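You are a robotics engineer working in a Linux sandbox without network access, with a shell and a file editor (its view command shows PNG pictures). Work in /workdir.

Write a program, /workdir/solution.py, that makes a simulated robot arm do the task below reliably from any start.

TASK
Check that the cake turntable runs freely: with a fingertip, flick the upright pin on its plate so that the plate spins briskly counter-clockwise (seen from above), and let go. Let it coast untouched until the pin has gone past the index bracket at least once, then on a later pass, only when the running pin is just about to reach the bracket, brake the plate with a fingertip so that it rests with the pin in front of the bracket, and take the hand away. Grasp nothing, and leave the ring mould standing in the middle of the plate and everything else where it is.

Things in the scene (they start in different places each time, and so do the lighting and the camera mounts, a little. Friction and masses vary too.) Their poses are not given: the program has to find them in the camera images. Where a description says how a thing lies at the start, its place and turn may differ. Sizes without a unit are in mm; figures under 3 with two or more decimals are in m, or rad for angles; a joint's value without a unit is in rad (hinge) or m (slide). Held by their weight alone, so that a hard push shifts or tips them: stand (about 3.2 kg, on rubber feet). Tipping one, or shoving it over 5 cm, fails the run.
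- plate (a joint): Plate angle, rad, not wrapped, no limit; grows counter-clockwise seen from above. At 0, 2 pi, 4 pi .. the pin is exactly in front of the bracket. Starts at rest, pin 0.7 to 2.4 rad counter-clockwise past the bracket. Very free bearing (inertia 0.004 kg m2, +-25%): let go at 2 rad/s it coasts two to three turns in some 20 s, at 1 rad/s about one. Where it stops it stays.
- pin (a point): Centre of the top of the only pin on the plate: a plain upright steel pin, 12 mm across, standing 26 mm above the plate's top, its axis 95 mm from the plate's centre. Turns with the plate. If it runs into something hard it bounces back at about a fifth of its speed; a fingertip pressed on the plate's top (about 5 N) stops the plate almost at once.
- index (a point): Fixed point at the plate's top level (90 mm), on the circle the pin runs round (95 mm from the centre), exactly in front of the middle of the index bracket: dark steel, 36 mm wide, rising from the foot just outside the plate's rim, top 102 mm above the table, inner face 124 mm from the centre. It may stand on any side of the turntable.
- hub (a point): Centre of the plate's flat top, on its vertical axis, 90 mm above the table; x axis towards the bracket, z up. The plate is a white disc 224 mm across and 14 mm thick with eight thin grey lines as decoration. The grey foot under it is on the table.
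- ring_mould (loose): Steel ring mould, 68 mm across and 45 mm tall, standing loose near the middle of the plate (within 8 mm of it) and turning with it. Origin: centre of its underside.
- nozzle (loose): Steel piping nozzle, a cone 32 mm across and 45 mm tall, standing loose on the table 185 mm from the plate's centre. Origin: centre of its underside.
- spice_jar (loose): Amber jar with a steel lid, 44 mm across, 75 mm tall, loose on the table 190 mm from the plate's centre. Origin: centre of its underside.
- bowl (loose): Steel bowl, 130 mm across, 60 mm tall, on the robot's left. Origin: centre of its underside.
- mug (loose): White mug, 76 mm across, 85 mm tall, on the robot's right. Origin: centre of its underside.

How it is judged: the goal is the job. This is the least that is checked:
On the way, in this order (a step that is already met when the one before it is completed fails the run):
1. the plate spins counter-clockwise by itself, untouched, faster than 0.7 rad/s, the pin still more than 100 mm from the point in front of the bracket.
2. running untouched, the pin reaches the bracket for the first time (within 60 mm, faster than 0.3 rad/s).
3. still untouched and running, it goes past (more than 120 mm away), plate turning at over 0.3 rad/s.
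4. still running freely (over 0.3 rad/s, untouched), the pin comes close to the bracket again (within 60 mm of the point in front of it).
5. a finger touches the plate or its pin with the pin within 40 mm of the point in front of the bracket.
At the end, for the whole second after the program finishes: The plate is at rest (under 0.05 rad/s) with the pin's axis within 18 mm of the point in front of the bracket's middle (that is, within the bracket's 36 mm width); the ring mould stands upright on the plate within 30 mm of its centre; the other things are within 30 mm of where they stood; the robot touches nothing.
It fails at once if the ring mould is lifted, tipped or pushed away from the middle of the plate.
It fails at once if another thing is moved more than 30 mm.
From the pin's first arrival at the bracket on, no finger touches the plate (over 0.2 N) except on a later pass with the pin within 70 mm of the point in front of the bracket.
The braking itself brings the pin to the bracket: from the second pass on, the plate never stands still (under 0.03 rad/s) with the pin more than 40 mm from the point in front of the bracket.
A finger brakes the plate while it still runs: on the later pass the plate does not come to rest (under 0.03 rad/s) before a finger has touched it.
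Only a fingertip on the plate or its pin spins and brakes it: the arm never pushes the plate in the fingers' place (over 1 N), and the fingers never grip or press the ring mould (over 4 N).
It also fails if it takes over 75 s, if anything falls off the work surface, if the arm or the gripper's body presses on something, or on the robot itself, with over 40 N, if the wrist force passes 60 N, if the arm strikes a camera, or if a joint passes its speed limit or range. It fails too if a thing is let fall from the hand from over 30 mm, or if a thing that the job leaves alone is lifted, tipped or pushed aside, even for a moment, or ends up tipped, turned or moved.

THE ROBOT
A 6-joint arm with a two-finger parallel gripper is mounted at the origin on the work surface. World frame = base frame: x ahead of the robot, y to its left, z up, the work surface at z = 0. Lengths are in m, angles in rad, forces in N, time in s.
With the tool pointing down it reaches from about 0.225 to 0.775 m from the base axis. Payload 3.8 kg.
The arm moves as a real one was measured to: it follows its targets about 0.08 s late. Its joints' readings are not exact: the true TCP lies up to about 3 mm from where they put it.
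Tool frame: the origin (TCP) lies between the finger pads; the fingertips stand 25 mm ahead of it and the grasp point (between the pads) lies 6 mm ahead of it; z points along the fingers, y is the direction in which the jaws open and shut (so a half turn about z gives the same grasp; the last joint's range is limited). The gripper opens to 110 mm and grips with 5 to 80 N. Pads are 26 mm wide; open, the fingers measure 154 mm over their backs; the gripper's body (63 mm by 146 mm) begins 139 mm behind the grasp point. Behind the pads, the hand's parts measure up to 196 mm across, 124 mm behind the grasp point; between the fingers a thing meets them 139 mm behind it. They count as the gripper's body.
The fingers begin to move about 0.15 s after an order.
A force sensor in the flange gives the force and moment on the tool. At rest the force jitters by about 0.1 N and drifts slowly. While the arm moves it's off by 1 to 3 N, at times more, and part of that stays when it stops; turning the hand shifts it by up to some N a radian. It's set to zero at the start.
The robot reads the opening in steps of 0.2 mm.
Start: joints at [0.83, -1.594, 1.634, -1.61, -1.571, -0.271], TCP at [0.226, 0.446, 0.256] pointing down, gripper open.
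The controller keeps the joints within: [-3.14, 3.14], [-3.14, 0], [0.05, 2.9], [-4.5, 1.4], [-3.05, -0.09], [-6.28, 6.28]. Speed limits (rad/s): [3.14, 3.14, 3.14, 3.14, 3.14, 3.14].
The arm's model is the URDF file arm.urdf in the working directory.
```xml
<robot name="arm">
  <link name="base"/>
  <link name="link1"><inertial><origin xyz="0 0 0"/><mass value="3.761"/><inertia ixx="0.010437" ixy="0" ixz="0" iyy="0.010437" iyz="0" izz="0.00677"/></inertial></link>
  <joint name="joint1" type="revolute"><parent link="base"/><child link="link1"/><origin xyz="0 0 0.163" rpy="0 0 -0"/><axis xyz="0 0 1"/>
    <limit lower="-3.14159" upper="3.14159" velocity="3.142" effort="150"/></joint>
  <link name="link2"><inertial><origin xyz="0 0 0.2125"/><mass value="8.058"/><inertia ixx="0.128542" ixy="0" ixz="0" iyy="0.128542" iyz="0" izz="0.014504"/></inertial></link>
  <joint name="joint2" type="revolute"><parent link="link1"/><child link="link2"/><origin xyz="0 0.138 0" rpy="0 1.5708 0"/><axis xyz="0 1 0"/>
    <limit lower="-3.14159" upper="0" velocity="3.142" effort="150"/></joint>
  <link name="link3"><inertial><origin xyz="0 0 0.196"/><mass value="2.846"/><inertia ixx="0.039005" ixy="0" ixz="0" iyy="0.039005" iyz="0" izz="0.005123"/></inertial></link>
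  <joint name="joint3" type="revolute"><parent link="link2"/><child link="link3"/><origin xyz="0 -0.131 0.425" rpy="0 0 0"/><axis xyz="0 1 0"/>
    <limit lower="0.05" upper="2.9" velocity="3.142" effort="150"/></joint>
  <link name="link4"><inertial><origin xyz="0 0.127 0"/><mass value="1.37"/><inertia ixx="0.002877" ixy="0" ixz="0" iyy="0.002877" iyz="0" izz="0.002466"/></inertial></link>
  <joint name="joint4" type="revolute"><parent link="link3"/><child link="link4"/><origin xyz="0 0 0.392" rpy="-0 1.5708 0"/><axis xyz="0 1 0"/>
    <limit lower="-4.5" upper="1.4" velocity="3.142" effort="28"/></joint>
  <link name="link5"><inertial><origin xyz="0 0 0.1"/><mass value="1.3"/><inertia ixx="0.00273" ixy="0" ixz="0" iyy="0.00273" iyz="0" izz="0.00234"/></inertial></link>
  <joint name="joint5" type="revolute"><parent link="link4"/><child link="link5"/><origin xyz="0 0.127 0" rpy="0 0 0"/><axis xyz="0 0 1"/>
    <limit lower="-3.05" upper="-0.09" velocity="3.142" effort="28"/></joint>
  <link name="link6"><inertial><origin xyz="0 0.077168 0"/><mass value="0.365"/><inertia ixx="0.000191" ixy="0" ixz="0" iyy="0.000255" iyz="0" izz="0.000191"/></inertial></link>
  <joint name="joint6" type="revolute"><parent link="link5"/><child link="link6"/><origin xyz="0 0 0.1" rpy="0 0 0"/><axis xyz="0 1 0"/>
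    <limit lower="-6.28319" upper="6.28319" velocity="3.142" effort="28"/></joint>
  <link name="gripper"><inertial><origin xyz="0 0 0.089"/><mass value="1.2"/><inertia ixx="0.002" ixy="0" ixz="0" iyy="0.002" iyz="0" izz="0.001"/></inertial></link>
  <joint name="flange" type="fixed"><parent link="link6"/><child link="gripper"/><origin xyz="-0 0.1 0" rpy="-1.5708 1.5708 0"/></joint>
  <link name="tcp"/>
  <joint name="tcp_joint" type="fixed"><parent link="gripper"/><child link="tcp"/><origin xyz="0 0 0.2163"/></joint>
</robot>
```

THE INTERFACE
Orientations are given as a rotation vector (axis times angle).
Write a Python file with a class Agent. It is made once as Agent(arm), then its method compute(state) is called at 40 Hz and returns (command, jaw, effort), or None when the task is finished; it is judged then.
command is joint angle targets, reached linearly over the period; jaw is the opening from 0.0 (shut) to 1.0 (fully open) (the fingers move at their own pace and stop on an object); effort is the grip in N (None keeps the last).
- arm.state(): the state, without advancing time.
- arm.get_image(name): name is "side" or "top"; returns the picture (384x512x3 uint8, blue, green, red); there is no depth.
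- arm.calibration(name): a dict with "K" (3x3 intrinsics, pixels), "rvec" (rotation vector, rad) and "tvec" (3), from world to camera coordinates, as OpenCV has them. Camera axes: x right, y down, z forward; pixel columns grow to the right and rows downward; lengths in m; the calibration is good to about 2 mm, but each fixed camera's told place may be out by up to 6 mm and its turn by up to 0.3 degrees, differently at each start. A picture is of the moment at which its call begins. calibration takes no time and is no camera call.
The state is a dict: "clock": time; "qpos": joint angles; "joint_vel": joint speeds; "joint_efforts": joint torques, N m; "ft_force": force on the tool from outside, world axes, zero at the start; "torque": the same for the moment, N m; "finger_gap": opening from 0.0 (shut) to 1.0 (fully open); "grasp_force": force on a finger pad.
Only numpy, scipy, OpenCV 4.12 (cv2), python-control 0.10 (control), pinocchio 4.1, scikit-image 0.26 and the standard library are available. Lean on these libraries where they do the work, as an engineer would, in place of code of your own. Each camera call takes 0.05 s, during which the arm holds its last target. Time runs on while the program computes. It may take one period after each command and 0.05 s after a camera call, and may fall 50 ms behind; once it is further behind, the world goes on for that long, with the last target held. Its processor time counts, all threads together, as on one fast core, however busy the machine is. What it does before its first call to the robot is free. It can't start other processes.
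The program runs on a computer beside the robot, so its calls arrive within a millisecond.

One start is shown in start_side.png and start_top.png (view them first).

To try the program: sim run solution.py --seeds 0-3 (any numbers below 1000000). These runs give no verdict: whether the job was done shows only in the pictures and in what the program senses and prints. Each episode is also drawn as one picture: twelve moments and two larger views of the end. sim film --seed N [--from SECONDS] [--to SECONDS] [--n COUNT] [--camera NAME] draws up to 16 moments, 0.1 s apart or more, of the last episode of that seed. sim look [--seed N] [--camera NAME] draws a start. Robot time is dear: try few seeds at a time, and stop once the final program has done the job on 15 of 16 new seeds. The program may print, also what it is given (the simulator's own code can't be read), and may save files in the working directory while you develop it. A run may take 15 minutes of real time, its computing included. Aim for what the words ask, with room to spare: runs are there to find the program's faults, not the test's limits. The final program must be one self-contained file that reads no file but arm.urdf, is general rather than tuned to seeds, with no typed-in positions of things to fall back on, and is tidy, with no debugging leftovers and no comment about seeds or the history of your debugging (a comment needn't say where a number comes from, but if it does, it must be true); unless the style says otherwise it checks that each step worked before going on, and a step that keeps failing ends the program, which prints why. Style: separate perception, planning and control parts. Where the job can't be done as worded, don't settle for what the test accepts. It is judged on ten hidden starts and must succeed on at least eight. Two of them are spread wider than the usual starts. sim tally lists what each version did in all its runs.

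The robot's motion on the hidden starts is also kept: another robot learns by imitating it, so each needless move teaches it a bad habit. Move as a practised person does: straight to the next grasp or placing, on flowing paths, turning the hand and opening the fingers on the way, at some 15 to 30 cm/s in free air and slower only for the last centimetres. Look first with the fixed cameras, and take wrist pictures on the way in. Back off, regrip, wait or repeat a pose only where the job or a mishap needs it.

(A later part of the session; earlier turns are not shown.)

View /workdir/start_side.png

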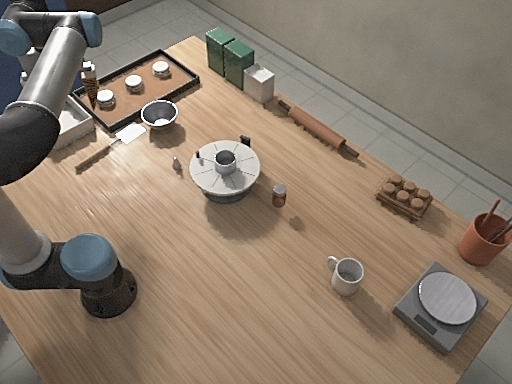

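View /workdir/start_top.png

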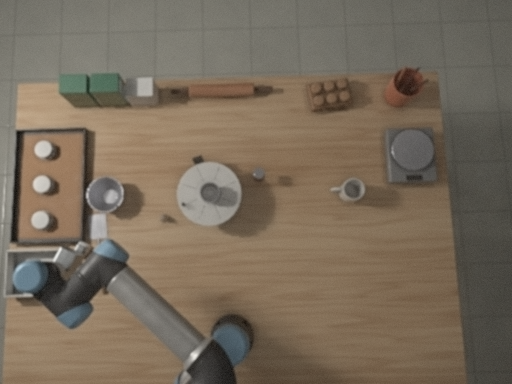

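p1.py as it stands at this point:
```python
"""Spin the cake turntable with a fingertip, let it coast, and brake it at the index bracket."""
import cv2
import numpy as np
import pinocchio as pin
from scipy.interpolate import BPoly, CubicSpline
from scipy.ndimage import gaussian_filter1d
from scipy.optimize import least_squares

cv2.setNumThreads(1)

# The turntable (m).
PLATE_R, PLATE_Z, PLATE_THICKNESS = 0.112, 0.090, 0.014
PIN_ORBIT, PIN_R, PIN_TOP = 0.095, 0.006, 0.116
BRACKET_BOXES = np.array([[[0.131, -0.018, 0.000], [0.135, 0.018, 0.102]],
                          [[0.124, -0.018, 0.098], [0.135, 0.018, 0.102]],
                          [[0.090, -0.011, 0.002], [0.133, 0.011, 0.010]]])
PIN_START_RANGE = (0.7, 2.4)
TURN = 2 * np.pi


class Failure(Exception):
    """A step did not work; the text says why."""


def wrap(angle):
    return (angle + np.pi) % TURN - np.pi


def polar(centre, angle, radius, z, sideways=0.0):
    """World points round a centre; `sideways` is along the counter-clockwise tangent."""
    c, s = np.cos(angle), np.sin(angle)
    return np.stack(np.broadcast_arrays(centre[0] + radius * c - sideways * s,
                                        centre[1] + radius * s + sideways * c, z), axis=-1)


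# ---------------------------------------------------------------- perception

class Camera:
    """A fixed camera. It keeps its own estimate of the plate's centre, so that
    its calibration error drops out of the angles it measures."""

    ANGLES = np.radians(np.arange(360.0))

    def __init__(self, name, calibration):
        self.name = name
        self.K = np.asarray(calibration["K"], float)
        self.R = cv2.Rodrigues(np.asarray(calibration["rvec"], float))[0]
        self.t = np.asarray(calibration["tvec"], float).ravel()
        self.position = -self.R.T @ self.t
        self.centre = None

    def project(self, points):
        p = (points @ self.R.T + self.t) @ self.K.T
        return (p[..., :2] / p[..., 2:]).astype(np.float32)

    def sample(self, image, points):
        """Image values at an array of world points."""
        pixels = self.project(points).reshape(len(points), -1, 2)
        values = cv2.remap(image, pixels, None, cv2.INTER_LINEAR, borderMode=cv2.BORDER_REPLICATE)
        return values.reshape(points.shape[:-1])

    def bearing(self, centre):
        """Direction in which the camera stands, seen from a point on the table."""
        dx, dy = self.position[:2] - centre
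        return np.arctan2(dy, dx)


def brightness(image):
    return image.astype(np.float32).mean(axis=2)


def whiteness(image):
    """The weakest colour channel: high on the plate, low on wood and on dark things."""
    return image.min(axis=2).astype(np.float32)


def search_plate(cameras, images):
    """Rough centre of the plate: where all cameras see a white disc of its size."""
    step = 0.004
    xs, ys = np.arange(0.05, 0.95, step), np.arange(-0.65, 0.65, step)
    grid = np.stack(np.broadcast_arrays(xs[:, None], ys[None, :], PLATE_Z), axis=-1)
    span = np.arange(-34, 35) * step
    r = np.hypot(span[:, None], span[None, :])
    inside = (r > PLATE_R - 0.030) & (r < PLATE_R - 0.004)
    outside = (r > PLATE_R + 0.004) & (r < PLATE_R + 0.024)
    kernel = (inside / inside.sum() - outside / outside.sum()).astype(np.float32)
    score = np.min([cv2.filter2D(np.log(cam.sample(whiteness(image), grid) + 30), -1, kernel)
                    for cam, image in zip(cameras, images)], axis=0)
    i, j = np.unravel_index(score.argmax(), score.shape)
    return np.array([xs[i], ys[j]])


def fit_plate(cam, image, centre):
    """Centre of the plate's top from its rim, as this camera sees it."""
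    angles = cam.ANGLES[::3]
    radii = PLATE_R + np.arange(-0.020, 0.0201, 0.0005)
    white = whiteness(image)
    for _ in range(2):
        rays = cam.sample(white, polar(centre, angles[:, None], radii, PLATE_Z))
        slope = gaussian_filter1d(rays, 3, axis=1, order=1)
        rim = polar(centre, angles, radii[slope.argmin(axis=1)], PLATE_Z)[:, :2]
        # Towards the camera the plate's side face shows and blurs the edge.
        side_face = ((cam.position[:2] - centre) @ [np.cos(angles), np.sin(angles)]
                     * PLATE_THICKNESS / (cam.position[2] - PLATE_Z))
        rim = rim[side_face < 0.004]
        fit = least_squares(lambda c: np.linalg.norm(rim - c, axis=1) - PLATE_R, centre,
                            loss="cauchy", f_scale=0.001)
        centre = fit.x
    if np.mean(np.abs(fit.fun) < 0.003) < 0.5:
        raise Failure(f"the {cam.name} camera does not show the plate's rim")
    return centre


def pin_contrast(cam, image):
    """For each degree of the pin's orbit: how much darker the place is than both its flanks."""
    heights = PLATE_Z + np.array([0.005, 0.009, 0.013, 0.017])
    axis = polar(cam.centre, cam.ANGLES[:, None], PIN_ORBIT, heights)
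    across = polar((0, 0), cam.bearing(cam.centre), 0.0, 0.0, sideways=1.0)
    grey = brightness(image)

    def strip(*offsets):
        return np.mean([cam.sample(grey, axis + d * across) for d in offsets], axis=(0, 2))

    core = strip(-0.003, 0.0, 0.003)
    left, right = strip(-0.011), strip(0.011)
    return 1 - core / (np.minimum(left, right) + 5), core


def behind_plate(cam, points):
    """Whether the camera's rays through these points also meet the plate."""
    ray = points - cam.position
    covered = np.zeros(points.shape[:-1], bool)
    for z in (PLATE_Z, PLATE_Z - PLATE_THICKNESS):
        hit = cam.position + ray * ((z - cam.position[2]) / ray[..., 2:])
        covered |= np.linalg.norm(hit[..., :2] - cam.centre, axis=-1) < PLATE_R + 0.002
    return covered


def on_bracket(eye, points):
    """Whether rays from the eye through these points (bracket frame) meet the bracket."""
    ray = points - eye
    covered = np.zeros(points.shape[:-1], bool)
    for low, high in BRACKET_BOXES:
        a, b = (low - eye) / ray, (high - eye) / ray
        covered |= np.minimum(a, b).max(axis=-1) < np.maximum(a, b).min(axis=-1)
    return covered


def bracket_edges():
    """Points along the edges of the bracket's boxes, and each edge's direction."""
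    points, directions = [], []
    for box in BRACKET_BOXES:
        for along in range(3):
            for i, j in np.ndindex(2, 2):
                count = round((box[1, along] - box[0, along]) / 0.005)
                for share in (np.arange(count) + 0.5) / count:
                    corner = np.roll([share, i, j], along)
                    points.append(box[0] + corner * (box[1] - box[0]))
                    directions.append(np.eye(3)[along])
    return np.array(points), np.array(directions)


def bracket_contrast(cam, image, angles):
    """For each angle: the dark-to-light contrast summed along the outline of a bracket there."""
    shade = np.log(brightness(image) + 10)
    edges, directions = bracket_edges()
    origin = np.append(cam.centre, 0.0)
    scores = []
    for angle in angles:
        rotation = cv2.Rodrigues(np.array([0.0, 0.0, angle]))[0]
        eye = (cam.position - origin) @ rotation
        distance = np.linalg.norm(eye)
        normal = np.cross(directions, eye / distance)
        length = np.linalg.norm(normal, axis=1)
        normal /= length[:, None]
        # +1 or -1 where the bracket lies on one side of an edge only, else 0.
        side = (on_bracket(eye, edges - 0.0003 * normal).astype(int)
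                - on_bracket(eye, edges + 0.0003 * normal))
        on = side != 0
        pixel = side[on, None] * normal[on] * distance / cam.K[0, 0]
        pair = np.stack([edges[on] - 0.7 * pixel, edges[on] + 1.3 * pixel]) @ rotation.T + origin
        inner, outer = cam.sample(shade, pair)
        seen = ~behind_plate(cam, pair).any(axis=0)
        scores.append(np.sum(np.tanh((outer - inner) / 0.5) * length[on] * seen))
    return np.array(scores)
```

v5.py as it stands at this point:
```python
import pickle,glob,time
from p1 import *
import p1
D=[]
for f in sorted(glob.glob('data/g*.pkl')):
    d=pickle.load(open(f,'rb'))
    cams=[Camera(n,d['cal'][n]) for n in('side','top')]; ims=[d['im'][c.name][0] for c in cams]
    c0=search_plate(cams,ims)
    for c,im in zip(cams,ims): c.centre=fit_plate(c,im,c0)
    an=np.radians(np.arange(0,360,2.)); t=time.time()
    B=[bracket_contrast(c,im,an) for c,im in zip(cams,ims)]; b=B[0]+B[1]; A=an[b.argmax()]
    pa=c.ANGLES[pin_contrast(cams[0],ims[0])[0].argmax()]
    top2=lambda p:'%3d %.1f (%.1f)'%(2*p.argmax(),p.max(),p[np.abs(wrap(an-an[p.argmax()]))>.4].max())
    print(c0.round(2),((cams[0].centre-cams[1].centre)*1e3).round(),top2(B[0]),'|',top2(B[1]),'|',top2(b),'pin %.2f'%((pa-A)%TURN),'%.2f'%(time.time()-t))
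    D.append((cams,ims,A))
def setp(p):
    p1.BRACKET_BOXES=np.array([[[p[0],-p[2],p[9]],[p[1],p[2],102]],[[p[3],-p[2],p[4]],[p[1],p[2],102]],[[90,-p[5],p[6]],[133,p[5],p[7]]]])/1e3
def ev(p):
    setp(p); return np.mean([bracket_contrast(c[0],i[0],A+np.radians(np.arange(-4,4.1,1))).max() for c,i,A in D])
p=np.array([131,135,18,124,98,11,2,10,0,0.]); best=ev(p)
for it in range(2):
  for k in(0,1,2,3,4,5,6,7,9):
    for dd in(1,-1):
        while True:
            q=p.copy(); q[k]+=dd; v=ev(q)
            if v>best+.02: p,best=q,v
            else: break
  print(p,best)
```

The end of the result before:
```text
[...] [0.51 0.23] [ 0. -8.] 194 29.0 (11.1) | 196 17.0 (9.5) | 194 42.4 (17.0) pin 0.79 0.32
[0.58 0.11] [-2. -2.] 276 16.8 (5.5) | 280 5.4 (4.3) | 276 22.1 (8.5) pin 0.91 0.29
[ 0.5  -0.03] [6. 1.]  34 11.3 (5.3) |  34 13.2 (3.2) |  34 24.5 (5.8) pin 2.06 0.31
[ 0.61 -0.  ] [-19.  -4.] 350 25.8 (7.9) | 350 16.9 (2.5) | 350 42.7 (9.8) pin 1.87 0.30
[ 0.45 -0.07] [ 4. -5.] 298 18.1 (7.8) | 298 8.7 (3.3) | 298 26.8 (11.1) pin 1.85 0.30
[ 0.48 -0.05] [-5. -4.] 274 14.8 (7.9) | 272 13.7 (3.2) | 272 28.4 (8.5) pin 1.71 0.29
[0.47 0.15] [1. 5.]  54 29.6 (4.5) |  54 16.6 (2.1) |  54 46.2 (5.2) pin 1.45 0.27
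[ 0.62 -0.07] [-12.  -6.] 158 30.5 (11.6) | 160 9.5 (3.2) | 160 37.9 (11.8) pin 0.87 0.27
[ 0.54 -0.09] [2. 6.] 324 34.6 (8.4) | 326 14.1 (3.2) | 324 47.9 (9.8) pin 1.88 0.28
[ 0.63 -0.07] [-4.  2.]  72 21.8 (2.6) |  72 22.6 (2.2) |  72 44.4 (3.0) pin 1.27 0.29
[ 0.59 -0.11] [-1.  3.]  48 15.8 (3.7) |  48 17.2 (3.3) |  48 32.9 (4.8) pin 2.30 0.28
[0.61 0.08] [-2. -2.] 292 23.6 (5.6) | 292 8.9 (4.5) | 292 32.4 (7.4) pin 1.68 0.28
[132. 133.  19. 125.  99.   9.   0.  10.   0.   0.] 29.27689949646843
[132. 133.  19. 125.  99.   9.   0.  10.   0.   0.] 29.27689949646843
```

```bash
cd /workdir; sed -i 's/0\.0003 \* normal/1e-5 * normal/g; s/\[0.135, 0.018, 0.102\]\],$/[0.135, 0.018, 0.098]],/' p1.py; sed -i 's/\[\[0.124, -0.018, 0.098\], \[0.135, 0.018, 0.098\]\]/[[0.124, -0.018, 0.098], [0.135, 0.018, 0.102]]/' p1.py; grep -A3 '^BRACKET_BOXES' p1.py; sed -i 's/\[p\[1\],p\[2\],102\]\],\[\[p\[3\]/[p[1],p[2],p[4]]],[[p[3]/; s/for k in(0,1,2,3,4,5,6,7,9)/for k in(0,1,3,4,5,6,7,9)/' v5.py; python3 v5.py
```

```text
BRACKET_BOXES = np.array([[[0.131, -0.018, 0.000], [0.135, 0.018, 0.098]],
                          [[0.124, -0.018, 0.098], [0.135, 0.018, 0.102]],
                          [[0.090, -0.011, 0.002], [0.133, 0.011, 0.010]]])
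PIN_START_RANGE = (0.7, 2.4)
[0.57 0.07] [  3. -18.] 158 36.1 (12.3) | 158 8.0 (2.1) | 158 44.1 (12.5) pin 1.24 0.38
[ 0.62 -0.06] [-2.  2.]  28 13.9 (7.5) |  30 12.0 (3.1) |  30 24.9 (9.3) pin 0.84 0.40
[0.53 0.05] [-10.  -3.] 188 28.6 (6.0) | 190 11.3 (3.1) | 188 38.1 (5.3) pin 2.15 0.39
[ 0.59 -0.15] [-0.  7.] 216 17.2 (3.0) | 216 12.2 (5.0) | 216 29.4 (7.5) pin 1.66 0.39
[0.56 0.  ] [-0.  2.] 212 13.4 (4.6) | 212 7.3 (5.9) | 212 20.8 (9.5) pin 1.69 0.39
[0.44 0.09] [2. 5.] 284 31.3 (7.1) | 284 15.0 (1.6) | 284 46.3 (7.5) pin 0.75 0.39
[ 0.61 -0.04] [7. 8.] 316 33.9 (8.5) | 316 9.6 (2.5) | 316 43.5 (8.5) pin 2.36 0.38
[0.54 0.21] [-3.  8.] 262 17.3 (8.5) | 262 11.6 (4.2) | 262 28.9 (12.3) pin 1.19 0.39
[0.51 0.16] [-5. -6.] 102 14.7 (3.9) | 102 13.8 (2.0) | 102 28.6 (4.9) pin 2.20 0.40
[0.58 0.05] [-15.   5.]  98 10.5 (5.7) | 100 14.5 (5.1) | 100 24.3 (6.8) pin 1.92 0.38
[0.59 0.12] [-13.   3.] 222 11.3 (3.8) | 224 7.9 (2.0) | 222 18.8 (3.6) pin 1.80 0.38
[0.58 0.01] [1. 4.]   8 15.4 (4.7) |   8 11.1 (2.3) |   8 26.5 (6.5) pin 1.38 0.38
[ 0.52 -0.  ] [-3.  3.]  54 13.3 (2.3) |  54 10.3 (1.7) |  54 23.6 (3.7) pin 1.41 0.38
[0.56 0.09] [-15. -13.] 216 12.0 (1.6) | 214 6.1 (1.7) | 214 17.6 (3.0) pin 1.73 0.38
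[ 0.53 -0.11] [10.  6.] 314 28.9 (6.7) | 312 9.4 (2.6) | 312 37.9 (6.2) pin 0.72 0.38
[ 0.65 -0.15] [10.  2.]  76 16.5 (7.5) |  76 15.4 (2.8) |  76 31.9 (9.7) pin 2.09 0.38
[0.43 0.03] [  4. -16.]   2 18.2 (7.9) |   2 9.8 (1.8) |   2 27.9 (9.7) pin 1.66 0.38
[ 0.59 -0.15] [-12.   4.] 298 42.3 (3.7) | 298 4.9 (1.6) | 298 47.1 (4.2) pin 2.25 0.38
[0.51 0.23] [ 0. -8.] 194 28.9 (6.7) | 196 16.2 (4.0) | 194 41.7 (9.1) pin 0.79 0.39
[0.58 0.11] [-2. -2.] 276 16.2 (5.3) | 276 5.6 (3.1) | 276 21.9 (7.6) pin 0.91 0.39
[ 0.5  -0.03] [6. 1.]  34 8.9 (4.2) |  34 7.6 (2.0) |  34 16.5 (4.4) pin 2.06 0.38
[ 0.61 -0.  ] [-19.  -4.] 350 19.5 (7.0) | 350 10.4 (2.5) | 350 29.9 (8.7) pin 1.87 0.38
[ 0.45 -0.07] [ 4. -5.] 298 18.2 (7.6) | 298 6.1 (3.0) | 298 24.3 (10.6) pin 1.85 0.38
[ 0.48 -0.05] [-5. -4.] 274 14.8 (5.4) | 274 7.5 (2.2) | 274 22.3 (5.7) pin 1.68 0.38
[0.47 0.15] [1. 5.]  54 13.0 (4.4) |  54 9.3 (1.4) |  54 22.4 (5.2) pin 1.45 0.39
[ 0.62 -0.07] [-12.  -6.] 158 31.2 (8.5) | 160 8.7 (2.8) | 158 38.2 (8.9) pin 0.91 0.41
[ 0.54 -0.09] [2. 6.] 324 29.4 (7.8) | 326 8.8 (2.7) | 324 37.6 (9.6) pin 1.88 0.42
[ 0.63 -0.07] [-4.  2.]  72 14.5 (1.9) |  72 16.1 (2.0) |  72 30.6 (2.6) pin 1.27 0.43
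[ 0.59 -0.11] [-1.  3.]  48 11.3 (3.2) |  48 11.1 (2.7) |  48 22.4 (4.0) pin 2.30 0.42
[0.61 0.08] [-2. -2.] 292 22.9 (6.0) | 292 6.7 (4.2) | 292 29.6 (7.3) pin 1.68 0.35
[134. 135.  18. 127.  98.   9.   4.  14.   0.   0.] 22.171101913369395
[134. 135.  18. 127.  99.   9.   6.  14.   0.   1.] 22.56256365787461
```

```bash
cd /workdir; cat > solution.py <<'E'
"""Flick the cake turntable with a fingertip, let it coast, and brake it at the index bracket.

Perception finds the plate, the bracket and the pin, and fits the plate's coasting.
Planning lays out the fingertip's paths. Control runs them and checks each step.
A hand pose is (x, y, z, yaw) of the shut fingertips, pointing down. Units: m, rad, s, N.
"""
from dataclasses import dataclass
from pathlib import Path

import cv2
import numpy as np
import pinocchio
from scipy.integrate import cumulative_trapezoid
from scipy.interpolate import BPoly
from scipy.ndimage import gaussian_filter1d
from scipy.optimize import least_squares

cv2.setNumThreads(1)

TURN = 2 * np.pi

# The turntable.
PLATE_R, PLATE_Z, PLATE_THICKNESS = 0.112, 0.090, 0.014
PIN_ORBIT, PIN_HEIGHT = 0.095, 0.026
PIN_START_RANGE = (0.7, 2.4)
INDEX_TOLERANCE = 0.018
# Opposite corners (radial, tangential, up) of the bracket's upright, lip and arm.
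BRACKET_BOXES = np.array([[[0.133, -0.018, 0.000], [0.135, 0.018, 0.098]],
                          [[0.125, -0.018, 0.098], [0.135, 0.018, 0.102]],
                          [[0.090, -0.009, 0.005], [0.133, 0.009, 0.014]]])

# The robot.
PERIOD = 0.025
ARM_LAG = 0.095             # from giving a target to being there
TCP_TO_TIP = 0.025
TIP_STIFFNESS = 12000.0     # N/m, fingertip against plate
JAW_SHUT, JAW_EFFORT = 0.015, 20.0

# The motion.
TRAVEL_SPEED, TRAVEL_HEIGHT = 0.30, 0.24
FEEL_SPEED, FEEL_RANGE, FEEL_FORCE = 0.015, 0.007, 2.5
COLLISION_FORCE = 15.0
RUN_UP = 0.5                # the flick starts this far behind the pin
FLICK_RATE, FLICK_HEIGHT = 2.2, 0.008
FLICK_TRIES = 2
HOVER_HEIGHT = PIN_HEIGHT + 0.010
BRAKE_RADIUS = 0.087
BRAKE_SECTOR = (0.8, TURN - 1.6)    # past the bracket; keeps the finger clear of the arriving pin
BRAKE_RATES = (0.35, 2.2)           # plate speeds at which a pass is fit for braking
BRAKE_DESCENT_TIME, BRAKE_TOUCH_SPEED, BRAKE_DEPTH = 0.55, 0.025, 0.0014
BRAKE_SLIP_TIME = 0.03      # the plate slips on as far as it would run in this time
BRAKE_FORCE = (5.0, 12.0)
WATCH_TIME = 25.0


class Failure(Exception):
    """A step did not work; the text says why."""


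def wrap(angle):
    return (angle + np.pi) % TURN - np.pi


def polar(centre, angle, radius, z):
    """World points at these angles, radii and heights round a centre."""
    return np.stack(np.broadcast_arrays(centre[0] + radius * np.cos(angle),
                                        centre[1] + radius * np.sin(angle), z), axis=-1)


# ------------------------------------------------------------------ perception

DEGREES = np.radians(np.arange(360.0))


class Camera:
    """A fixed camera. It keeps its own estimate of the plate's centre, so that
    its calibration error drops out of the angles it measures."""

    def __init__(self, name, calibration):
        self.name = name
        self.K = np.asarray(calibration["K"], float)
        self.R = cv2.Rodrigues(np.asarray(calibration["rvec"], float))[0]
        self.t = np.asarray(calibration["tvec"], float).ravel()
        self.position = -self.R.T @ self.t
        self.centre = None

    def sample(self, image, points):
        """Values of a one-channel image at an array of world points."""
        p = (points @ self.R.T + self.t) @ self.K.T
        pixels = (p[..., :2] / p[..., 2:]).astype(np.float32).reshape(len(points), -1, 2)
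        values = cv2.remap(image, pixels, None, cv2.INTER_LINEAR, borderMode=cv2.BORDER_REPLICATE)
        return values.reshape(points.shape[:-1])

    def trace(self, points, z):
        """Where (x, y) the lines of sight through these points cross the height z."""
        ray = points - self.position
        return (self.position + ray * (z - self.position[2]) / ray[..., 2:])[..., :2]

    def bearing(self):
        """Direction in which the camera stands, seen from the plate's centre."""
        dx, dy = self.position[:2] - self.centre
        return np.arctan2(dy, dx)


def brightness(image):
    return cv2.cvtColor(image, cv2.COLOR_BGR2GRAY).astype(np.float32)


def whiteness(image):
    """The weakest colour channel: high on the plate, low on wood and on dark things."""
    return np.minimum.reduce(cv2.split(image)).astype(np.float32)


def search_plate(views):
    """Rough centre of the plate: where every camera sees a white disc of its size."""
    step = 0.004
    xs, ys = np.arange(0.05, 0.95, step), np.arange(-0.65, 0.65, step)
    grid = np.stack(np.broadcast_arrays(xs[:, None], ys[None, :], PLATE_Z), axis=-1)
    span = np.arange(-34, 35) * step
    r = np.hypot(span[:, None], span[None, :])
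    inside = (r > PLATE_R - 0.030) & (r < PLATE_R - 0.004)
    outside = (r > PLATE_R + 0.004) & (r < PLATE_R + 0.024)
    kernel = (inside / inside.sum() - outside / outside.sum()).astype(np.float32)
    score = np.min([cv2.filter2D(np.log(cam.sample(whiteness(image), grid) + 30), -1, kernel)
                    for cam, image in views], axis=0)
    i, j = np.unravel_index(score.argmax(), score.shape)
    return np.array([xs[i], ys[j]])


def fit_plate(cam, image, centre):
    """Centre of the plate's top from its rim, as this camera sees it."""
    angles = DEGREES[::3]
    # Towards an oblique camera the plate's side face shows and blurs the rim.
    underside = cam.trace(polar(centre, angles, PLATE_R, PLATE_Z - PLATE_THICKNESS), PLATE_Z)
    angles = angles[np.linalg.norm(underside - centre, axis=1) < PLATE_R + 0.004]
    radii = PLATE_R + np.arange(-0.020, 0.0201, 0.0005)
    white = whiteness(image)
    for _ in range(2):
        rays = cam.sample(white, polar(centre, angles[:, None], radii, PLATE_Z))
        slope = gaussian_filter1d(rays, 3, axis=1, order=1)
        rim = polar(centre, angles, radii[slope.argmin(axis=1)], PLATE_Z)[:, :2]
        fit = least_squares(lambda c: np.linalg.norm(rim - c, axis=1) - PLATE_R, centre,
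                            loss="cauchy", f_scale=0.001)
        centre = fit.x
    if np.mean(np.abs(fit.fun) < 0.003) < 0.5:
        raise Failure(f"the {cam.name} camera does not show the plate's rim")
    return centre


def hidden_by_hand(cam, hand):
    """For each degree of the pin's orbit: whether the fingers stand in the line of sight."""
    orbit = polar(cam.centre, DEGREES, PIN_ORBIT, PLATE_Z + PIN_HEIGHT / 2)
    return np.any([np.linalg.norm(cam.trace(orbit, hand[2] + up) - hand[:2], axis=1)
                   < 0.025 + 0.35 * up for up in np.arange(0.0, 0.15, 0.015)], axis=0)


def find_pin(cam, image, hand):
    """World angle of the pin, a dark upright bar on its orbit; None if it is out of sight."""
    heights = PLATE_Z + np.linspace(0.0, PIN_HEIGHT, 10)
    axis = polar(cam.centre, DEGREES[:, None], PIN_ORBIT, heights)
    across = polar((0, 0), cam.bearing() + TURN / 4, 1.0, 0.0)
    grey = brightness(image)
    left, *core, right = (cam.sample(grey, axis + offset * across)
                          for offset in (-0.011, -0.003, 0.0, 0.003, 0.011))
    shaft = slice(2, 7)
    flank = np.minimum(left[:, shaft].mean(axis=1), right[:, shaft].mean(axis=1)) + 5
    contrast = 1 - np.mean(core, axis=0)[:, shaft].mean(axis=1) / flank
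    contrast[hidden_by_hand(cam, hand)] = 0
    best = contrast.argmax()
    if contrast[best] < 0.4:
        return None
    near = np.arange(best - 12, best + 13)
    darkness = np.clip(0.65 - np.array(core)[:, near % 360] / flank[best], 0, 0.25)
    cover = darkness.mean(axis=(0, 2))
    return np.radians(np.average(near, weights=np.maximum(cover - 0.6 * cover.max(), 1e-9)))


def bracket_edges():
    """Points along the edges of the bracket's boxes, and the direction of the edge at each."""
    points, directions = [], []
    for low, high in BRACKET_BOXES:
        for along, i, j in np.ndindex(3, 2, 2):
            count = round((high - low)[along] / 0.005)
            for k in range(count):
                points.append(low + np.roll([(k + 0.5) / count, i, j], along) * (high - low))
                directions.append(np.eye(3)[along])
    return np.array(points), np.array(directions)


BRACKET_EDGES = bracket_edges()


def on_bracket(eye, points):
    """Whether rays from the eye through these points (bracket frame) meet the bracket."""
    low, high = ((BRACKET_BOXES[:, k, None] - eye) / (points - eye) for k in range(2))
    return np.any(np.minimum(low, high).max(axis=-1) < np.maximum(low, high).min(axis=-1), axis=0)


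def on_plate(cam, points):
    """Whether the camera's lines of sight through these points meet the plate."""
    return np.any([np.linalg.norm(cam.trace(points, z) - cam.centre, axis=-1) < PLATE_R + 0.002
                   for z in (PLATE_Z, PLATE_Z - PLATE_THICKNESS)], axis=0)


def bracket_contrast(cam, image, angles):
    """For each angle: the dark-to-light contrast summed along the outline of a bracket there."""
    shade = np.log(brightness(image) + 10)
    edges, directions = BRACKET_EDGES
    origin = np.append(cam.centre, 0.0)
    scores = []
    for angle in angles:
        rotation = cv2.Rodrigues(np.array([0.0, 0.0, angle]))[0]
        eye = (cam.position - origin) @ rotation
        distance = np.linalg.norm(eye)
        normal = np.cross(directions, eye / distance)
        length = np.linalg.norm(normal, axis=1)
        normal /= length[:, None]
        # An edge is on the outline where the bracket lies on only one side of it.
        side = (on_bracket(eye, edges - 1e-5 * normal).astype(int)
                - on_bracket(eye, edges + 1e-5 * normal))
        on = side != 0
        pixel = side[on, None] * normal[on] * distance / cam.K[0, 0]
        pair = np.stack([edges[on] - 0.7 * pixel, edges[on] + 1.3 * pixel]) @ rotation.T + origin
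        inner, outer = cam.sample(shade, pair)
        seen = ~on_plate(cam, pair).any(axis=0)
        scores.append(np.sum(np.tanh((outer - inner) / 0.5) * length[on] * seen))
    return np.array(scores)


def find_bracket(views, pin_angle):
    """World angle of the bracket, which starts some way clockwise of the pin."""
    def best_of(angles):
        score = sum(bracket_contrast(cam, image, angles) for cam, image in views)
        return angles[score.argmax()], score.max()

    nearest, farthest = PIN_START_RANGE
    angle, _ = best_of(pin_angle - np.arange(nearest - 0.5, farthest + 0.5, 0.04))
    angle, score = best_of(angle + np.linspace(-0.03, 0.03, 7))
    if score < 8:
        raise Failure("the index bracket is not to be seen")
    return angle


@dataclass
class Turntable:
    centre: np.ndarray
    bracket: float      # world angle
    pin: float          # world angle at rest, within the turn that follows the bracket


def find_turntable(views, hand):
    """The turntable from (camera, image) pairs; the first camera is the one to watch the pin."""
    rough = search_plate(views)
    for cam, image in views:
        cam.centre = fit_plate(cam, image, rough)
    pin_angle = find_pin(*views[0], hand)
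    if pin_angle is None:
        raise Failure("the pin is not to be seen")
    centre = np.mean([cam.centre for cam, _ in views], axis=0)
    return Turntable(centre, find_bracket(views, pin_angle), pin_angle)


class Coast:
    """The free run of the plate under dry and viscous friction, fitted to sightings of the pin."""

    VISCOUS, DRY = 0.06, 0.06   # typical braking, 1/s and rad/s^2; the fit finds their sum
    WINDOW, MIN_SPAN, MIN_SIGHTINGS = 4.0, 1.0, 10

    def __init__(self, strike_time, strike_angle):
        self.strike_time, self.strike_angle = strike_time, strike_angle
        self.sightings = []
        self.now = None
        self.motion = None      # angle (not wrapped), speed and acceleration at self.now

    def basis(self, dt):
        bend = (np.expm1(-self.VISCOUS * dt) + self.VISCOUS * dt) / self.VISCOUS ** 2
        return np.stack([np.ones_like(dt), dt, bend], axis=-1)

    def add(self, time, angle):
        self.sightings = [s for s in self.sightings if s[0] > time - self.WINDOW] + [(time, angle)]
        times, angles = np.array(self.sightings).T
        if len(times) < self.MIN_SIGHTINGS or time - times[0] < self.MIN_SPAN:
            return
        # The speed that most sightings agree on settles the whole turns between them.
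        basis = self.basis(times - time)
        speeds = np.arange(0.0, 5.0, 0.04)
        trials = np.stack([0 * speeds, speeds, -self.DRY - self.VISCOUS * speeds], axis=1)
        votes = np.exp(1j * (angles - trials @ basis.T)).sum(axis=1)
        best = np.abs(votes).argmax()
        guess = trials[best] + [np.angle(votes[best]), 0, 0]
        fit = least_squares(
            lambda m: np.append(wrap(basis @ m - angles), 0.2 * (m[2] - guess[2])),
            guess, loss="cauchy", f_scale=0.03)
        if np.sum(np.abs(fit.fun[:-1]) < 0.06) < max(self.MIN_SIGHTINGS, 0.6 * len(times)):
            return
        at_strike = self.basis(np.array(self.strike_time - time)) @ fit.x
        self.motion = fit.x + [TURN * round((self.strike_angle - at_strike) / TURN), 0, 0]
        self.now = time

    def arrival(self, angle):
        """Time and speed at which the pin will reach an angle; None if it stops short of it."""
        dt = np.arange(0.0, 30.0, 0.02)
        speeds = self.motion[1] - self.motion[2] * np.expm1(-self.VISCOUS * dt) / self.VISCOUS
        dt, speeds = dt[speeds > 0], speeds[speeds > 0]
        angles = self.basis(dt) @ self.motion
        if not np.any(angles >= angle):
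            return None
        return self.now + np.interp(angle, angles, dt), np.interp(angle, angles, speeds)

    def resting_angle(self):
        """The pin's angle if it has stood still for the last second, else None."""
        if len(self.sightings) < self.MIN_SIGHTINGS:
            return None
        times, angles = np.array(self.sightings).T
        recent = angles[times > times[-1] - 1.0]
        still = len(recent) >= self.MIN_SIGHTINGS and np.ptp(wrap(recent - recent[0])) < 0.02
        return recent[-1] if still else None


# -------------------------------------------------------------------- planning

def curve(*knots):
    """Smooth function of time through (time, value, speed) knots, constant outside them."""
    times = [knot[0] for knot in knots]
    spline = BPoly.from_derivatives(times, [[value, speed, 0.0] for _, value, speed in knots])
    return lambda t: spline(np.clip(t, times[0], times[-1]))


def ticks(duration):
    return np.arange(1, np.ceil(duration / PERIOD) + 1) * PERIOD


def plan_approach(hand, table):
    """One arc over everything and down behind the pin, slowing to the feeling speed."""
    goal = polar(table.centre, table.pin - RUN_UP, PIN_ORBIT, PLATE_Z + FEEL_RANGE)
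    above = np.append(goal[:2], TRAVEL_HEIGHT)
    halfway = np.append((hand[:2] + goal[:2]) / 2, TRAVEL_HEIGHT)
    arc = BPoly(np.array([hand[:3], halfway, above, goal])[:, None], [0, 1])
    u = np.linspace(0, 1, 400)
    way = cumulative_trapezoid(np.linalg.norm(arc(u, 1), axis=1), u, initial=0)

    start, stop = 0.5, 0.8
    start_way, stop_way = start / 2, stop / 2
    speed = min(TRAVEL_SPEED, 0.9 * way[-1] / (start_way + stop_way))
    first, last = speed * start_way, way[-1] - (speed + FEEL_SPEED) * stop_way
    duration = start + (last - first) / speed + stop
    progress = curve((0, 0, 0), (start, first, speed), (duration - stop, last, speed),
                     (duration, way[-1], FEEL_SPEED))

    # The back of a finger is to face the pin; of the two, take the one that needs less wrist turn.
    carried = hand[3] + np.arctan2(goal[1], goal[0]) - np.arctan2(hand[1], hand[0])
    facing = carried + wrap(2 * (table.pin - carried)) / 2
    yaw = curve((0, hand[3], 0), (duration - 0.3, facing, 0))

    t = duration - ticks(duration)[::-1] + PERIOD
    return np.column_stack([arc(np.interp(progress(t), way, u)), yaw(t)])


def plan_brake_angle(table, camera_bearing):
    """Where to wait and brake: on the side away from the camera, near where the flick ends."""
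    angles = table.bracket + np.linspace(*BRAKE_SECTOR, 80)
    in_the_way = np.maximum(np.abs(wrap(angles - camera_bearing - np.pi)) - 0.8, 0)
    return angles[np.argmin(10 * in_the_way + np.abs(wrap(angles - table.pin - 0.7)))]


def plan_flick(hand, table, surface, brake_angle):
    """Off the plate, through the pin at a steady speed, up, and round to the braking place.
    Returns the poses and the time along them at which the pin is struck."""
    unload, speed_up, strike, let_go = 0.10, 0.22, 0.15, 0.30
    t1, t2, t3, t4 = np.cumsum([unload, speed_up, strike, let_go])
    a1 = table.pin - RUN_UP
    a2 = a1 + FLICK_RATE * speed_up / 2
    a3 = a2 + FLICK_RATE * strike
    knots = [(t1, a1, 0), (t2, a2, FLICK_RATE), (t3, a3, FLICK_RATE)]

    # The finger falls behind the pin while it rises, whichever way it goes on from there.
    a4 = a3 + FLICK_RATE * let_go / 2
    rest = wrap(brake_angle - a4)
    rate = np.clip(rest, 0, 0.8 * FLICK_RATE)
    end = t4 + 0.35 + 0.4 * abs(rest)
    knots += [(t4, a4 + rate * let_go / 2, rate), (end, a4 + rest, 0)]

    low, high = surface + FLICK_HEIGHT, surface + HOVER_HEIGHT
    height = curve((0, hand[2], 0), (t2, low, 0), (t3, low, 0), (t4 + 0.15, high, 0))
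    radius = curve((t3, PIN_ORBIT, 0), (end, BRAKE_RADIUS, 0))
    t = ticks(end)
    points = polar(table.centre, curve(*knots)(t), radius(t), height(t))
    return np.column_stack([points, np.full(len(t), hand[3])]), (t2 + t3) / 2


def plan_pass(coast, bracket, earliest):
    """When the finger should meet the plate: on the first fit pass after the pin's first one.
    None if there is no such pass."""
    slowest, fastest = BRAKE_RATES
    for turns in range(2, 8):
        arrival = coast.arrival(bracket + turns * TURN)
        if arrival is None or arrival[1] < slowest:
            return None
        touch_time = arrival[0] - BRAKE_SLIP_TIME
        if touch_time >= earliest and arrival[1] <= fastest:
            return touch_time
    return None


def plan_brake(hover, surface, touch_time):
    """Fingertip height over clock time, and the time at which the press is complete."""
    end = touch_time + 2 * BRAKE_DEPTH / BRAKE_TOUCH_SPEED
    return curve((touch_time - BRAKE_DESCENT_TIME, hover, 0),
                 (touch_time, surface, -BRAKE_TOUCH_SPEED), (end, surface - BRAKE_DEPTH, 0)), end


def plan_retreat(hand):
    """Straight up, so that the fingertip leaves the plate without turning it."""
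    duration = 1.0
    t = ticks(duration)
    poses = np.tile(hand, (len(t), 1))
    poses[:, 2] = curve((0, hand[2], 0), (duration, TRAVEL_HEIGHT, 0))(t)
    return poses


# --------------------------------------------------------------------- control

class Kinematics:
    def __init__(self):
        self.model = pinocchio.buildModelFromUrdf(str(Path("arm.urdf")))
        self.data = self.model.createData()
        self.tcp = self.model.getFrameId("tcp")

    def placement(self, q):
        pinocchio.framesForwardKinematics(self.model, self.data, q)
        return self.data.oMf[self.tcp]

    def hand(self, q):
        tcp = self.placement(q)
        return np.append(tcp.translation + TCP_TO_TIP * tcp.rotation[:, 2],
                         np.arctan2(tcp.rotation[1, 0], tcp.rotation[0, 0]))

    def joints(self, hand, q):
        """Joint angles for a hand pose, by Newton steps from the nearby angles q."""
        c, s = np.cos(hand[3]), np.sin(hand[3])
        rotation = np.array([[c, s, 0], [s, -c, 0], [0, 0, -1]])
        position = hand[:3] + [0, 0, TCP_TO_TIP]
        for _ in range(8):
            tcp = self.placement(q)
            error = np.append(position - tcp.translation, pinocchio.log3(rotation @ tcp.rotation.T))
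            if np.linalg.norm(error) < 1e-6:
                return q
            jacobian = pinocchio.computeFrameJacobian(self.model, self.data, q, self.tcp,
                                                      pinocchio.LOCAL_WORLD_ALIGNED)
            q = q + np.linalg.solve(jacobian, error)
        raise Failure("the turntable is out of reach")


class Agent:
    """Each step is a generator that yields one joint target per control period."""

    def __init__(self, arm):
        self.arm = arm
        self.kinematics = Kinematics()
        self.state = self.joints = self.hand = self.camera = None
        self.script = self.run()

    def compute(self, state):
        self.state = state
        joints = next(self.script, None)
        return None if joints is None else (joints, JAW_SHUT, JAW_EFFORT)

    def run(self):
        self.joints = np.array(self.state["qpos"], float)
        self.hand = self.kinematics.hand(self.joints)
        try:
            yield from self.job()
        except Failure as failure:
            print(f"Stopped: {failure}.")
            if self.hand[2] < PLATE_Z + 2 * HOVER_HEIGHT:
                yield from self.follow(plan_retreat(self.hand))

    def job(self):
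        table = self.look()
        for _ in range(FLICK_TRIES):
            surface = yield from self.reach_behind_pin(table)
            coast = yield from self.flick(table, surface)
            touch_time = yield from self.watch(table, coast)
            if touch_time is not None:
                break
            print("The flick did not carry the pin to the bracket.")
        else:
            raise Failure("the plate will not spin")
        yield from self.brake(surface, touch_time)
        yield from self.follow(plan_retreat(self.hand))
        yield from self.confirm(table)

    def aim(self, hand):
        self.joints = self.kinematics.joints(hand, self.joints)
        self.hand = hand
        return self.joints

    def aim_height(self, z):
        return self.aim(np.array([*self.hand[:2], z, self.hand[3]]))

    def follow(self, poses):
        for pose in poses:
            yield self.aim(pose)

    def push(self):
        """Upward force on the hand."""
        return self.state["ft_force"][2]

    def sight_pin(self):
        """Clock time of a new picture and the pin's angle in it (None if hidden)."""
        time = self.arm.state()["clock"]
        return time, find_pin(self.camera, self.arm.get_image(self.camera.name), self.hand)

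    def look(self):
        cameras = [Camera(name, self.arm.calibration(name)) for name in ("side", "top")]
        self.camera = cameras[0]
        return find_turntable([(cam, self.arm.get_image(cam.name)) for cam in cameras], self.hand)

    def reach_behind_pin(self, table):
        """Set the fingertip lightly on the plate behind the pin. Returns the plate's height in
        the arm's own readings, on which the timing and the force of the braking depend."""
        pushes = [self.push()]
        for pose in plan_approach(self.hand, table):
            if self.push() - pushes[0] > COLLISION_FORCE:
                raise Failure("the hand met something on its way to the pin")
            pushes.append(self.push())
            yield self.aim(pose)
        unloaded = np.median(pushes[-7:])
        while (force := self.push() - unloaded) < FEEL_FORCE:
            if self.hand[2] < PLATE_Z - FEEL_RANGE:
                raise Failure("the fingertip did not find the plate")
            yield self.aim_height(self.hand[2] - FEEL_SPEED * PERIOD)
        return self.kinematics.hand(self.state["qpos"])[2] + force / TIP_STIFFNESS

    def flick(self, table, surface):
        brake_angle = plan_brake_angle(table, self.camera.bearing())
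        poses, strike_time = plan_flick(self.hand, table, surface, brake_angle)
        coast = Coast(self.state["clock"] + strike_time + ARM_LAG, table.pin)
        yield from self.follow(poses)
        return coast

    def watch(self, table, coast):
        """Follow the pin until it is time to brake, and return the time for the touch.
        Returns None, with table.pin updated, if the pin stops before it gets to the bracket."""
        lead = BRAKE_DESCENT_TIME + ARM_LAG
        while self.state["clock"] < coast.strike_time + WATCH_TIME:
            time, angle = self.sight_pin()
            if angle is not None:
                coast.add(time, angle)
            yield self.joints
            now = self.state["clock"]
            if (resting := coast.resting_angle()) is not None:
                reached = table.pin + wrap(resting - table.pin)
                if coast.motion is not None:
                    reached = coast.motion[0] + wrap(resting - coast.motion[0])
                if reached > table.bracket + TURN - PIN_START_RANGE[0]:
                    raise Failure("the plate ran down before the pin's second pass")
                table.pin = reached
                return None
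            if coast.motion is not None:
                touch_time = plan_pass(coast, table.bracket, now + lead - PERIOD)
                if touch_time is not None and touch_time < now + lead + 0.12:
                    return touch_time
        raise Failure("the pin could not be followed to a pass fit for braking")

    def brake(self, surface, touch_time):
        """Press on the plate's top at the given time, and hold until the plate stands."""
        light, firm = BRAKE_FORCE
        unloaded = self.push()
        height, end = plan_brake(self.hand[2], surface, touch_time)
        while self.state["clock"] < end and self.push() - unloaded < firm:
            yield self.aim_height(height(self.state["clock"] + ARM_LAG))
        while self.push() - unloaded < light:
            if self.hand[2] < surface - FEEL_RANGE:
                raise Failure("the fingertip did not find the plate to brake it")
            yield self.aim_height(self.hand[2] - FEEL_SPEED * PERIOD)
        for _ in ticks(0.2):
            yield self.joints

    def confirm(self, table):
        offsets = []
        for _ in range(4):
            _, angle = self.sight_pin()
            if angle is not None:
                offsets.append(wrap(angle - table.bracket) * PIN_ORBIT)
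            yield self.joints
        if not offsets:
            raise Failure("the pin is not to be seen after braking")
        if np.ptp(offsets) > 0.002:
            raise Failure("the plate still turns after braking")
        report = f"the pin rests {1000 * offsets[-1]:+.1f} mm from the middle of the bracket"
        if abs(offsets[-1]) > INDEX_TOLERANCE:
            raise Failure(report)
        print(f"Done: {report}.")
E
cat > mk.sh <<'E'
cat solution.py dbg_tail.py > dbg.py
E
cat > dbg_tail.py <<'E'

import pickle
_A=Agent
class Agent(_A):
    def __init__(s,arm):
        super().__init__(arm); s.log=[]; s.D={'sight':[]}
    def look(s):
        s.D['table']=t=super().look(); s.T=t
        print('centre',t.centre.round(3),'bracket %.0f pin +%.2f'%(np.degrees(t.bracket)%360,t.pin-t.bracket)); return t
    def flick(s,table,surface):
        s.D['tf']=s.state['clock']; s.D['surface']=surface
        s.C=yield from super().flick(table,surface); return s.C
    def sight_pin(s):
        r=super().sight_pin(); s.D['sight'].append(r); return r
    def brake(s,surface,tt):
        c=s.C; s.D['tt']=tt; t,a=np.array(c.sightings).T; r=wrap(c.basis(t-c.now)@c.motion-a)
        w0=c.motion[1]-c.motion[2]*np.expm1(-.06*(c.strike_time-c.now))/.06
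        S=s.D['sight']
        print('surface %.1f strike t=%.2f w0 %.2f | brake t=%.2f w %.2f acc %.3f turns %.2f | rms %.1f max %.1f deg, seen %d/%d'%(surface*1e3,c.strike_time,w0,tt,c.motion[1]+c.motion[2]*(tt-c.now),c.motion[2],(c.basis(np.array(tt-c.now))@c.motion-s.T.bracket)/TURN,np.degrees(r.std()),np.degrees(abs(r).max()),sum(x[1] is not None for x in S),len(S)))
        n=len(s.log); f0=s.push()
        yield from super().brake(surface,tt)
        L=np.array(s.log[n:]); F=L[:,11]-f0; i=np.argmax(F>2.5)
        print('touch>2.5N at %+.3f s, peak %.1f N, surface diff %.2f mm'%(L[i,0]-tt,F.max(),(L[i,7]+F[i]/12000-surface)*1e3))
    def compute(s,st):
        r=super().compute(st)
        s.log.append(np.r_[st['clock'],s.hand,s.kinematics.hand(st['qpos']),st['ft_force'],st['qpos'],st['grasp_force']])
        if r is None:
            s.D['log']=np.array(s.log); s.D['end']={n:s.arm.get_image(n) for n in('side','top')}; s.D['cal']={n:s.arm.calibration(n) for n in('side','top')}
            s.D['cc']=s.camera.centre; s.D['table']=vars(s.T)
            pickle.dump(s.D,open('/workdir/data/r%d_%d.pkl'%tuple(s.T.centre*1e3),'wb'))
        return r
E
cat > t1.py <<'E'
import pickle,glob,time
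from solution import *
H=np.array([.226,.446,.231,-2.04]); K=Kinematics(); q0=np.array([0.83, -1.594, 1.634, -1.61, -1.571, -0.271])
for f in sorted(glob.glob('data/g*.pkl')):
    d=pickle.load(open(f,'rb')); o=[]
    for k in range(2):
        V=[(Camera(n,d['cal'][n]),d['im'][n][k]) for n in('side','top')]; t=time.process_time()
        T=find_turntable(V,H); o+=[np.degrees(T.bracket)%360,np.degrees(T.pin)]; t=time.process_time()-t
    A=plan_approach(H,T); b=plan_brake_angle(T,V[0][0].bearing()); h=A[-1].copy(); h[2]=.0905
    F,_=plan_flick(h,T,.092,b); q=q0; Q=[q]
    for p in np.vstack([A,F]): q=K.joints(p,q); Q.append(q)
    sp=lambda P:np.linalg.norm(np.diff(P[:,:3],axis=0),axis=1).max()*40
    r=np.linalg.norm(A[:,:2]-T.centre,axis=1)
    print(np.round(o,1),'cpu %.2f'%t,'T %.1f %.1f v %.2f %.2f qd %.2f'%(len(A)/40,len(F)/40,sp(A),sp(F),abs(np.diff(Q,axis=0)).max()*40),'ring z %.3f'%np.r_[A[r<.075,2],1].min(),'hid',hidden_by_hand(V[0][0],F[-1]).sum())
for f in glob.glob('data/e*.pkl'):
    log,fr,cal=pickle.load(open(f,'rb')); c=Camera('side',cal['side']); F=[x for x in fr if x[2] is not None]
    c.centre=fit_plate(c,F[0][2],np.array(log[-1][1:3])-.085*np.array([.64,.77]))
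    t=np.array([x[0] for x in F]); t-=t[0]; a=np.unwrap([find_pin(c,x[2],H) for x in F]); print(np.degrees(np.polyval(np.polyfit(t,a,3),t)-a).round(1))
E
python3 t1.py
```

```text
[159.7 229.6 159.7 229.6] cpu 0.25 T 2.5 1.9 v 0.30 0.21 qd 0.72 ring z 1.000 hid 25
[29.2 77.9 29.2 77.9] cpu 0.22 T 2.9 1.2 v 0.30 0.21 qd 0.75 ring z 1.000 hid 28
[188.9 308.1 189.  308.2] cpu 0.23 T 2.8 1.4 v 0.30 0.21 qd 0.88 ring z 0.160 hid 20
[215.6 312.4 215.6 312.4] cpu 0.24 T 3.4 1.2 v 0.30 0.21 qd 0.74 ring z 0.148 hid 30
[212.3 310.3 212.3 310.3] cpu 0.27 T 3.0 1.3 v 0.30 0.21 qd 0.77 ring z 0.154 hid 28
[283.2 325.6 283.2 325.6] cpu 0.25 T 2.5 1.3 v 0.30 0.21 qd 0.73 ring z 0.161 hid 29
[315.3  91.1 315.3  91. ] cpu 0.24 T 2.8 1.3 v 0.30 0.21 qd 0.91 ring z 1.000 hid 31
[262.3 330.  262.3 329.9] cpu 0.26 T 2.5 1.2 v 0.30 0.21 qd 0.89 ring z 0.161 hid 22
[103.3 227.6 103.3 227.6] cpu 0.26 T 2.1 1.9 v 0.30 0.21 qd 0.75 ring z 1.000 hid 22
[ 98.9 209.5  99.  209.5] cpu 0.27 T 2.5 2.0 v 0.30 0.22 qd 0.71 ring z 1.000 hid 19
[222.2 325.3 222.1 325.2] cpu 0.25 T 2.8 1.2 v 0.30 0.21 qd 0.78 ring z 0.160 hid 17
[ 7.7 87.9  7.6 87.8] cpu 0.27 T 2.6 1.3 v 0.30 0.21 qd 0.89 ring z 1.000 hid 28
[ 54.3 138.5  54.3 138.5] cpu 0.24 T 2.3 1.6 v 0.30 0.23 qd 1.02 ring z 1.000 hid 32
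[216.6 315.7 216.4 315.6] cpu 0.23 T 2.8 1.3 v 0.30 0.21 qd 0.86 ring z 0.160 hid 15
[311.6 352.3 311.6 352.2] cpu 0.22 T 3.2 1.2 v 0.30 0.21 qd 0.72 ring z 0.153 hid 28
[ 76.1 195.8  76.1 195.8] cpu 0.23 T 3.0 2.0 v 0.30 0.21 qd 0.74 ring z 1.000 hid 35
[ 2.2 97.3  2.2 97.3] cpu 0.24 T 2.2 1.3 v 0.30 0.21 qd 1.27 ring z 1.000 hid 20
[298.3  67.2 298.3  67.2] cpu 0.22 T 3.1 1.2 v 0.30 0.21 qd 0.70 ring z 1.000 hid 29
[194.9 239.6 194.8 239.5] cpu 0.21 T 2.0 1.9 v 0.30 0.21 qd 0.73 ring z 1.000 hid 23
[276.3 328.5 276.3 328.5] cpu 0.24 T 2.8 1.2 v 0.30 0.21 qd 0.73 ring z 0.160 hid 23
[ 33.1 151.2  33.1 151.2] cpu 0.24 T 2.4 1.7 v 0.30 0.26 qd 0.73 ring z 1.000 hid 31
[349.7  96.2 349.7  96.2] cpu 0.16 T 2.7 1.4 v 0.30 0.21 qd 0.99 ring z 1.000 hid 22
[296.5  43.7 296.5  43.6] cpu 0.17 T 2.8 1.2 v 0.30 0.21 qd 0.72 ring z 1.000 hid 26
[272.3   9.7 272.3   9.7] cpu 0.21 T 2.9 1.2 v 0.30 0.21 qd 0.71 ring z 0.163 hid 20
[ 53.  140.1  53.5 140. ] cpu 0.25 T 1.9 1.6 v 0.30 0.23 qd 1.55 ring z 1.000 hid 28
[159.4 209.3 160.  209.3] cpu 0.23 T 2.8 2.0 v 0.30 0.21 qd 0.74 ring z 1.000 hid 20
[324.8  72.  324.9  72. ] cpu 0.24 T 2.9 1.2 v 0.30 0.21 qd 0.75 ring z 1.000 hid 32
[ 72.3 144.5  72.3 144.5] cpu 0.23 T 2.7 2.4 v 0.30 0.24 qd 0.77 ring z 1.000 hid 31
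[ 47.5 179.8  47.4 179.7] cpu 0.23 T 2.8 1.9 v 0.30 0.29 qd 0.74 ring z 1.000 hid 34
[290.7  27.6 290.7  27.5] cpu 0.17 T 2.9 1.2 v 0.30 0.21 qd 0.61 ring z 0.164 hid 18
[-0.4  1.  -0.   0.9 -1.8 -1.7  0.9  0.5  0.9  1.9 -0.9 -0.6 -0.7 -1.1
  1.2]
[-0.1  0.2  0.1 -0.6  0.6 -0.2 -0.3 -0.4 -0.   1.6 -0.3 -0.6  0.1 -0.5
  0.4]
```

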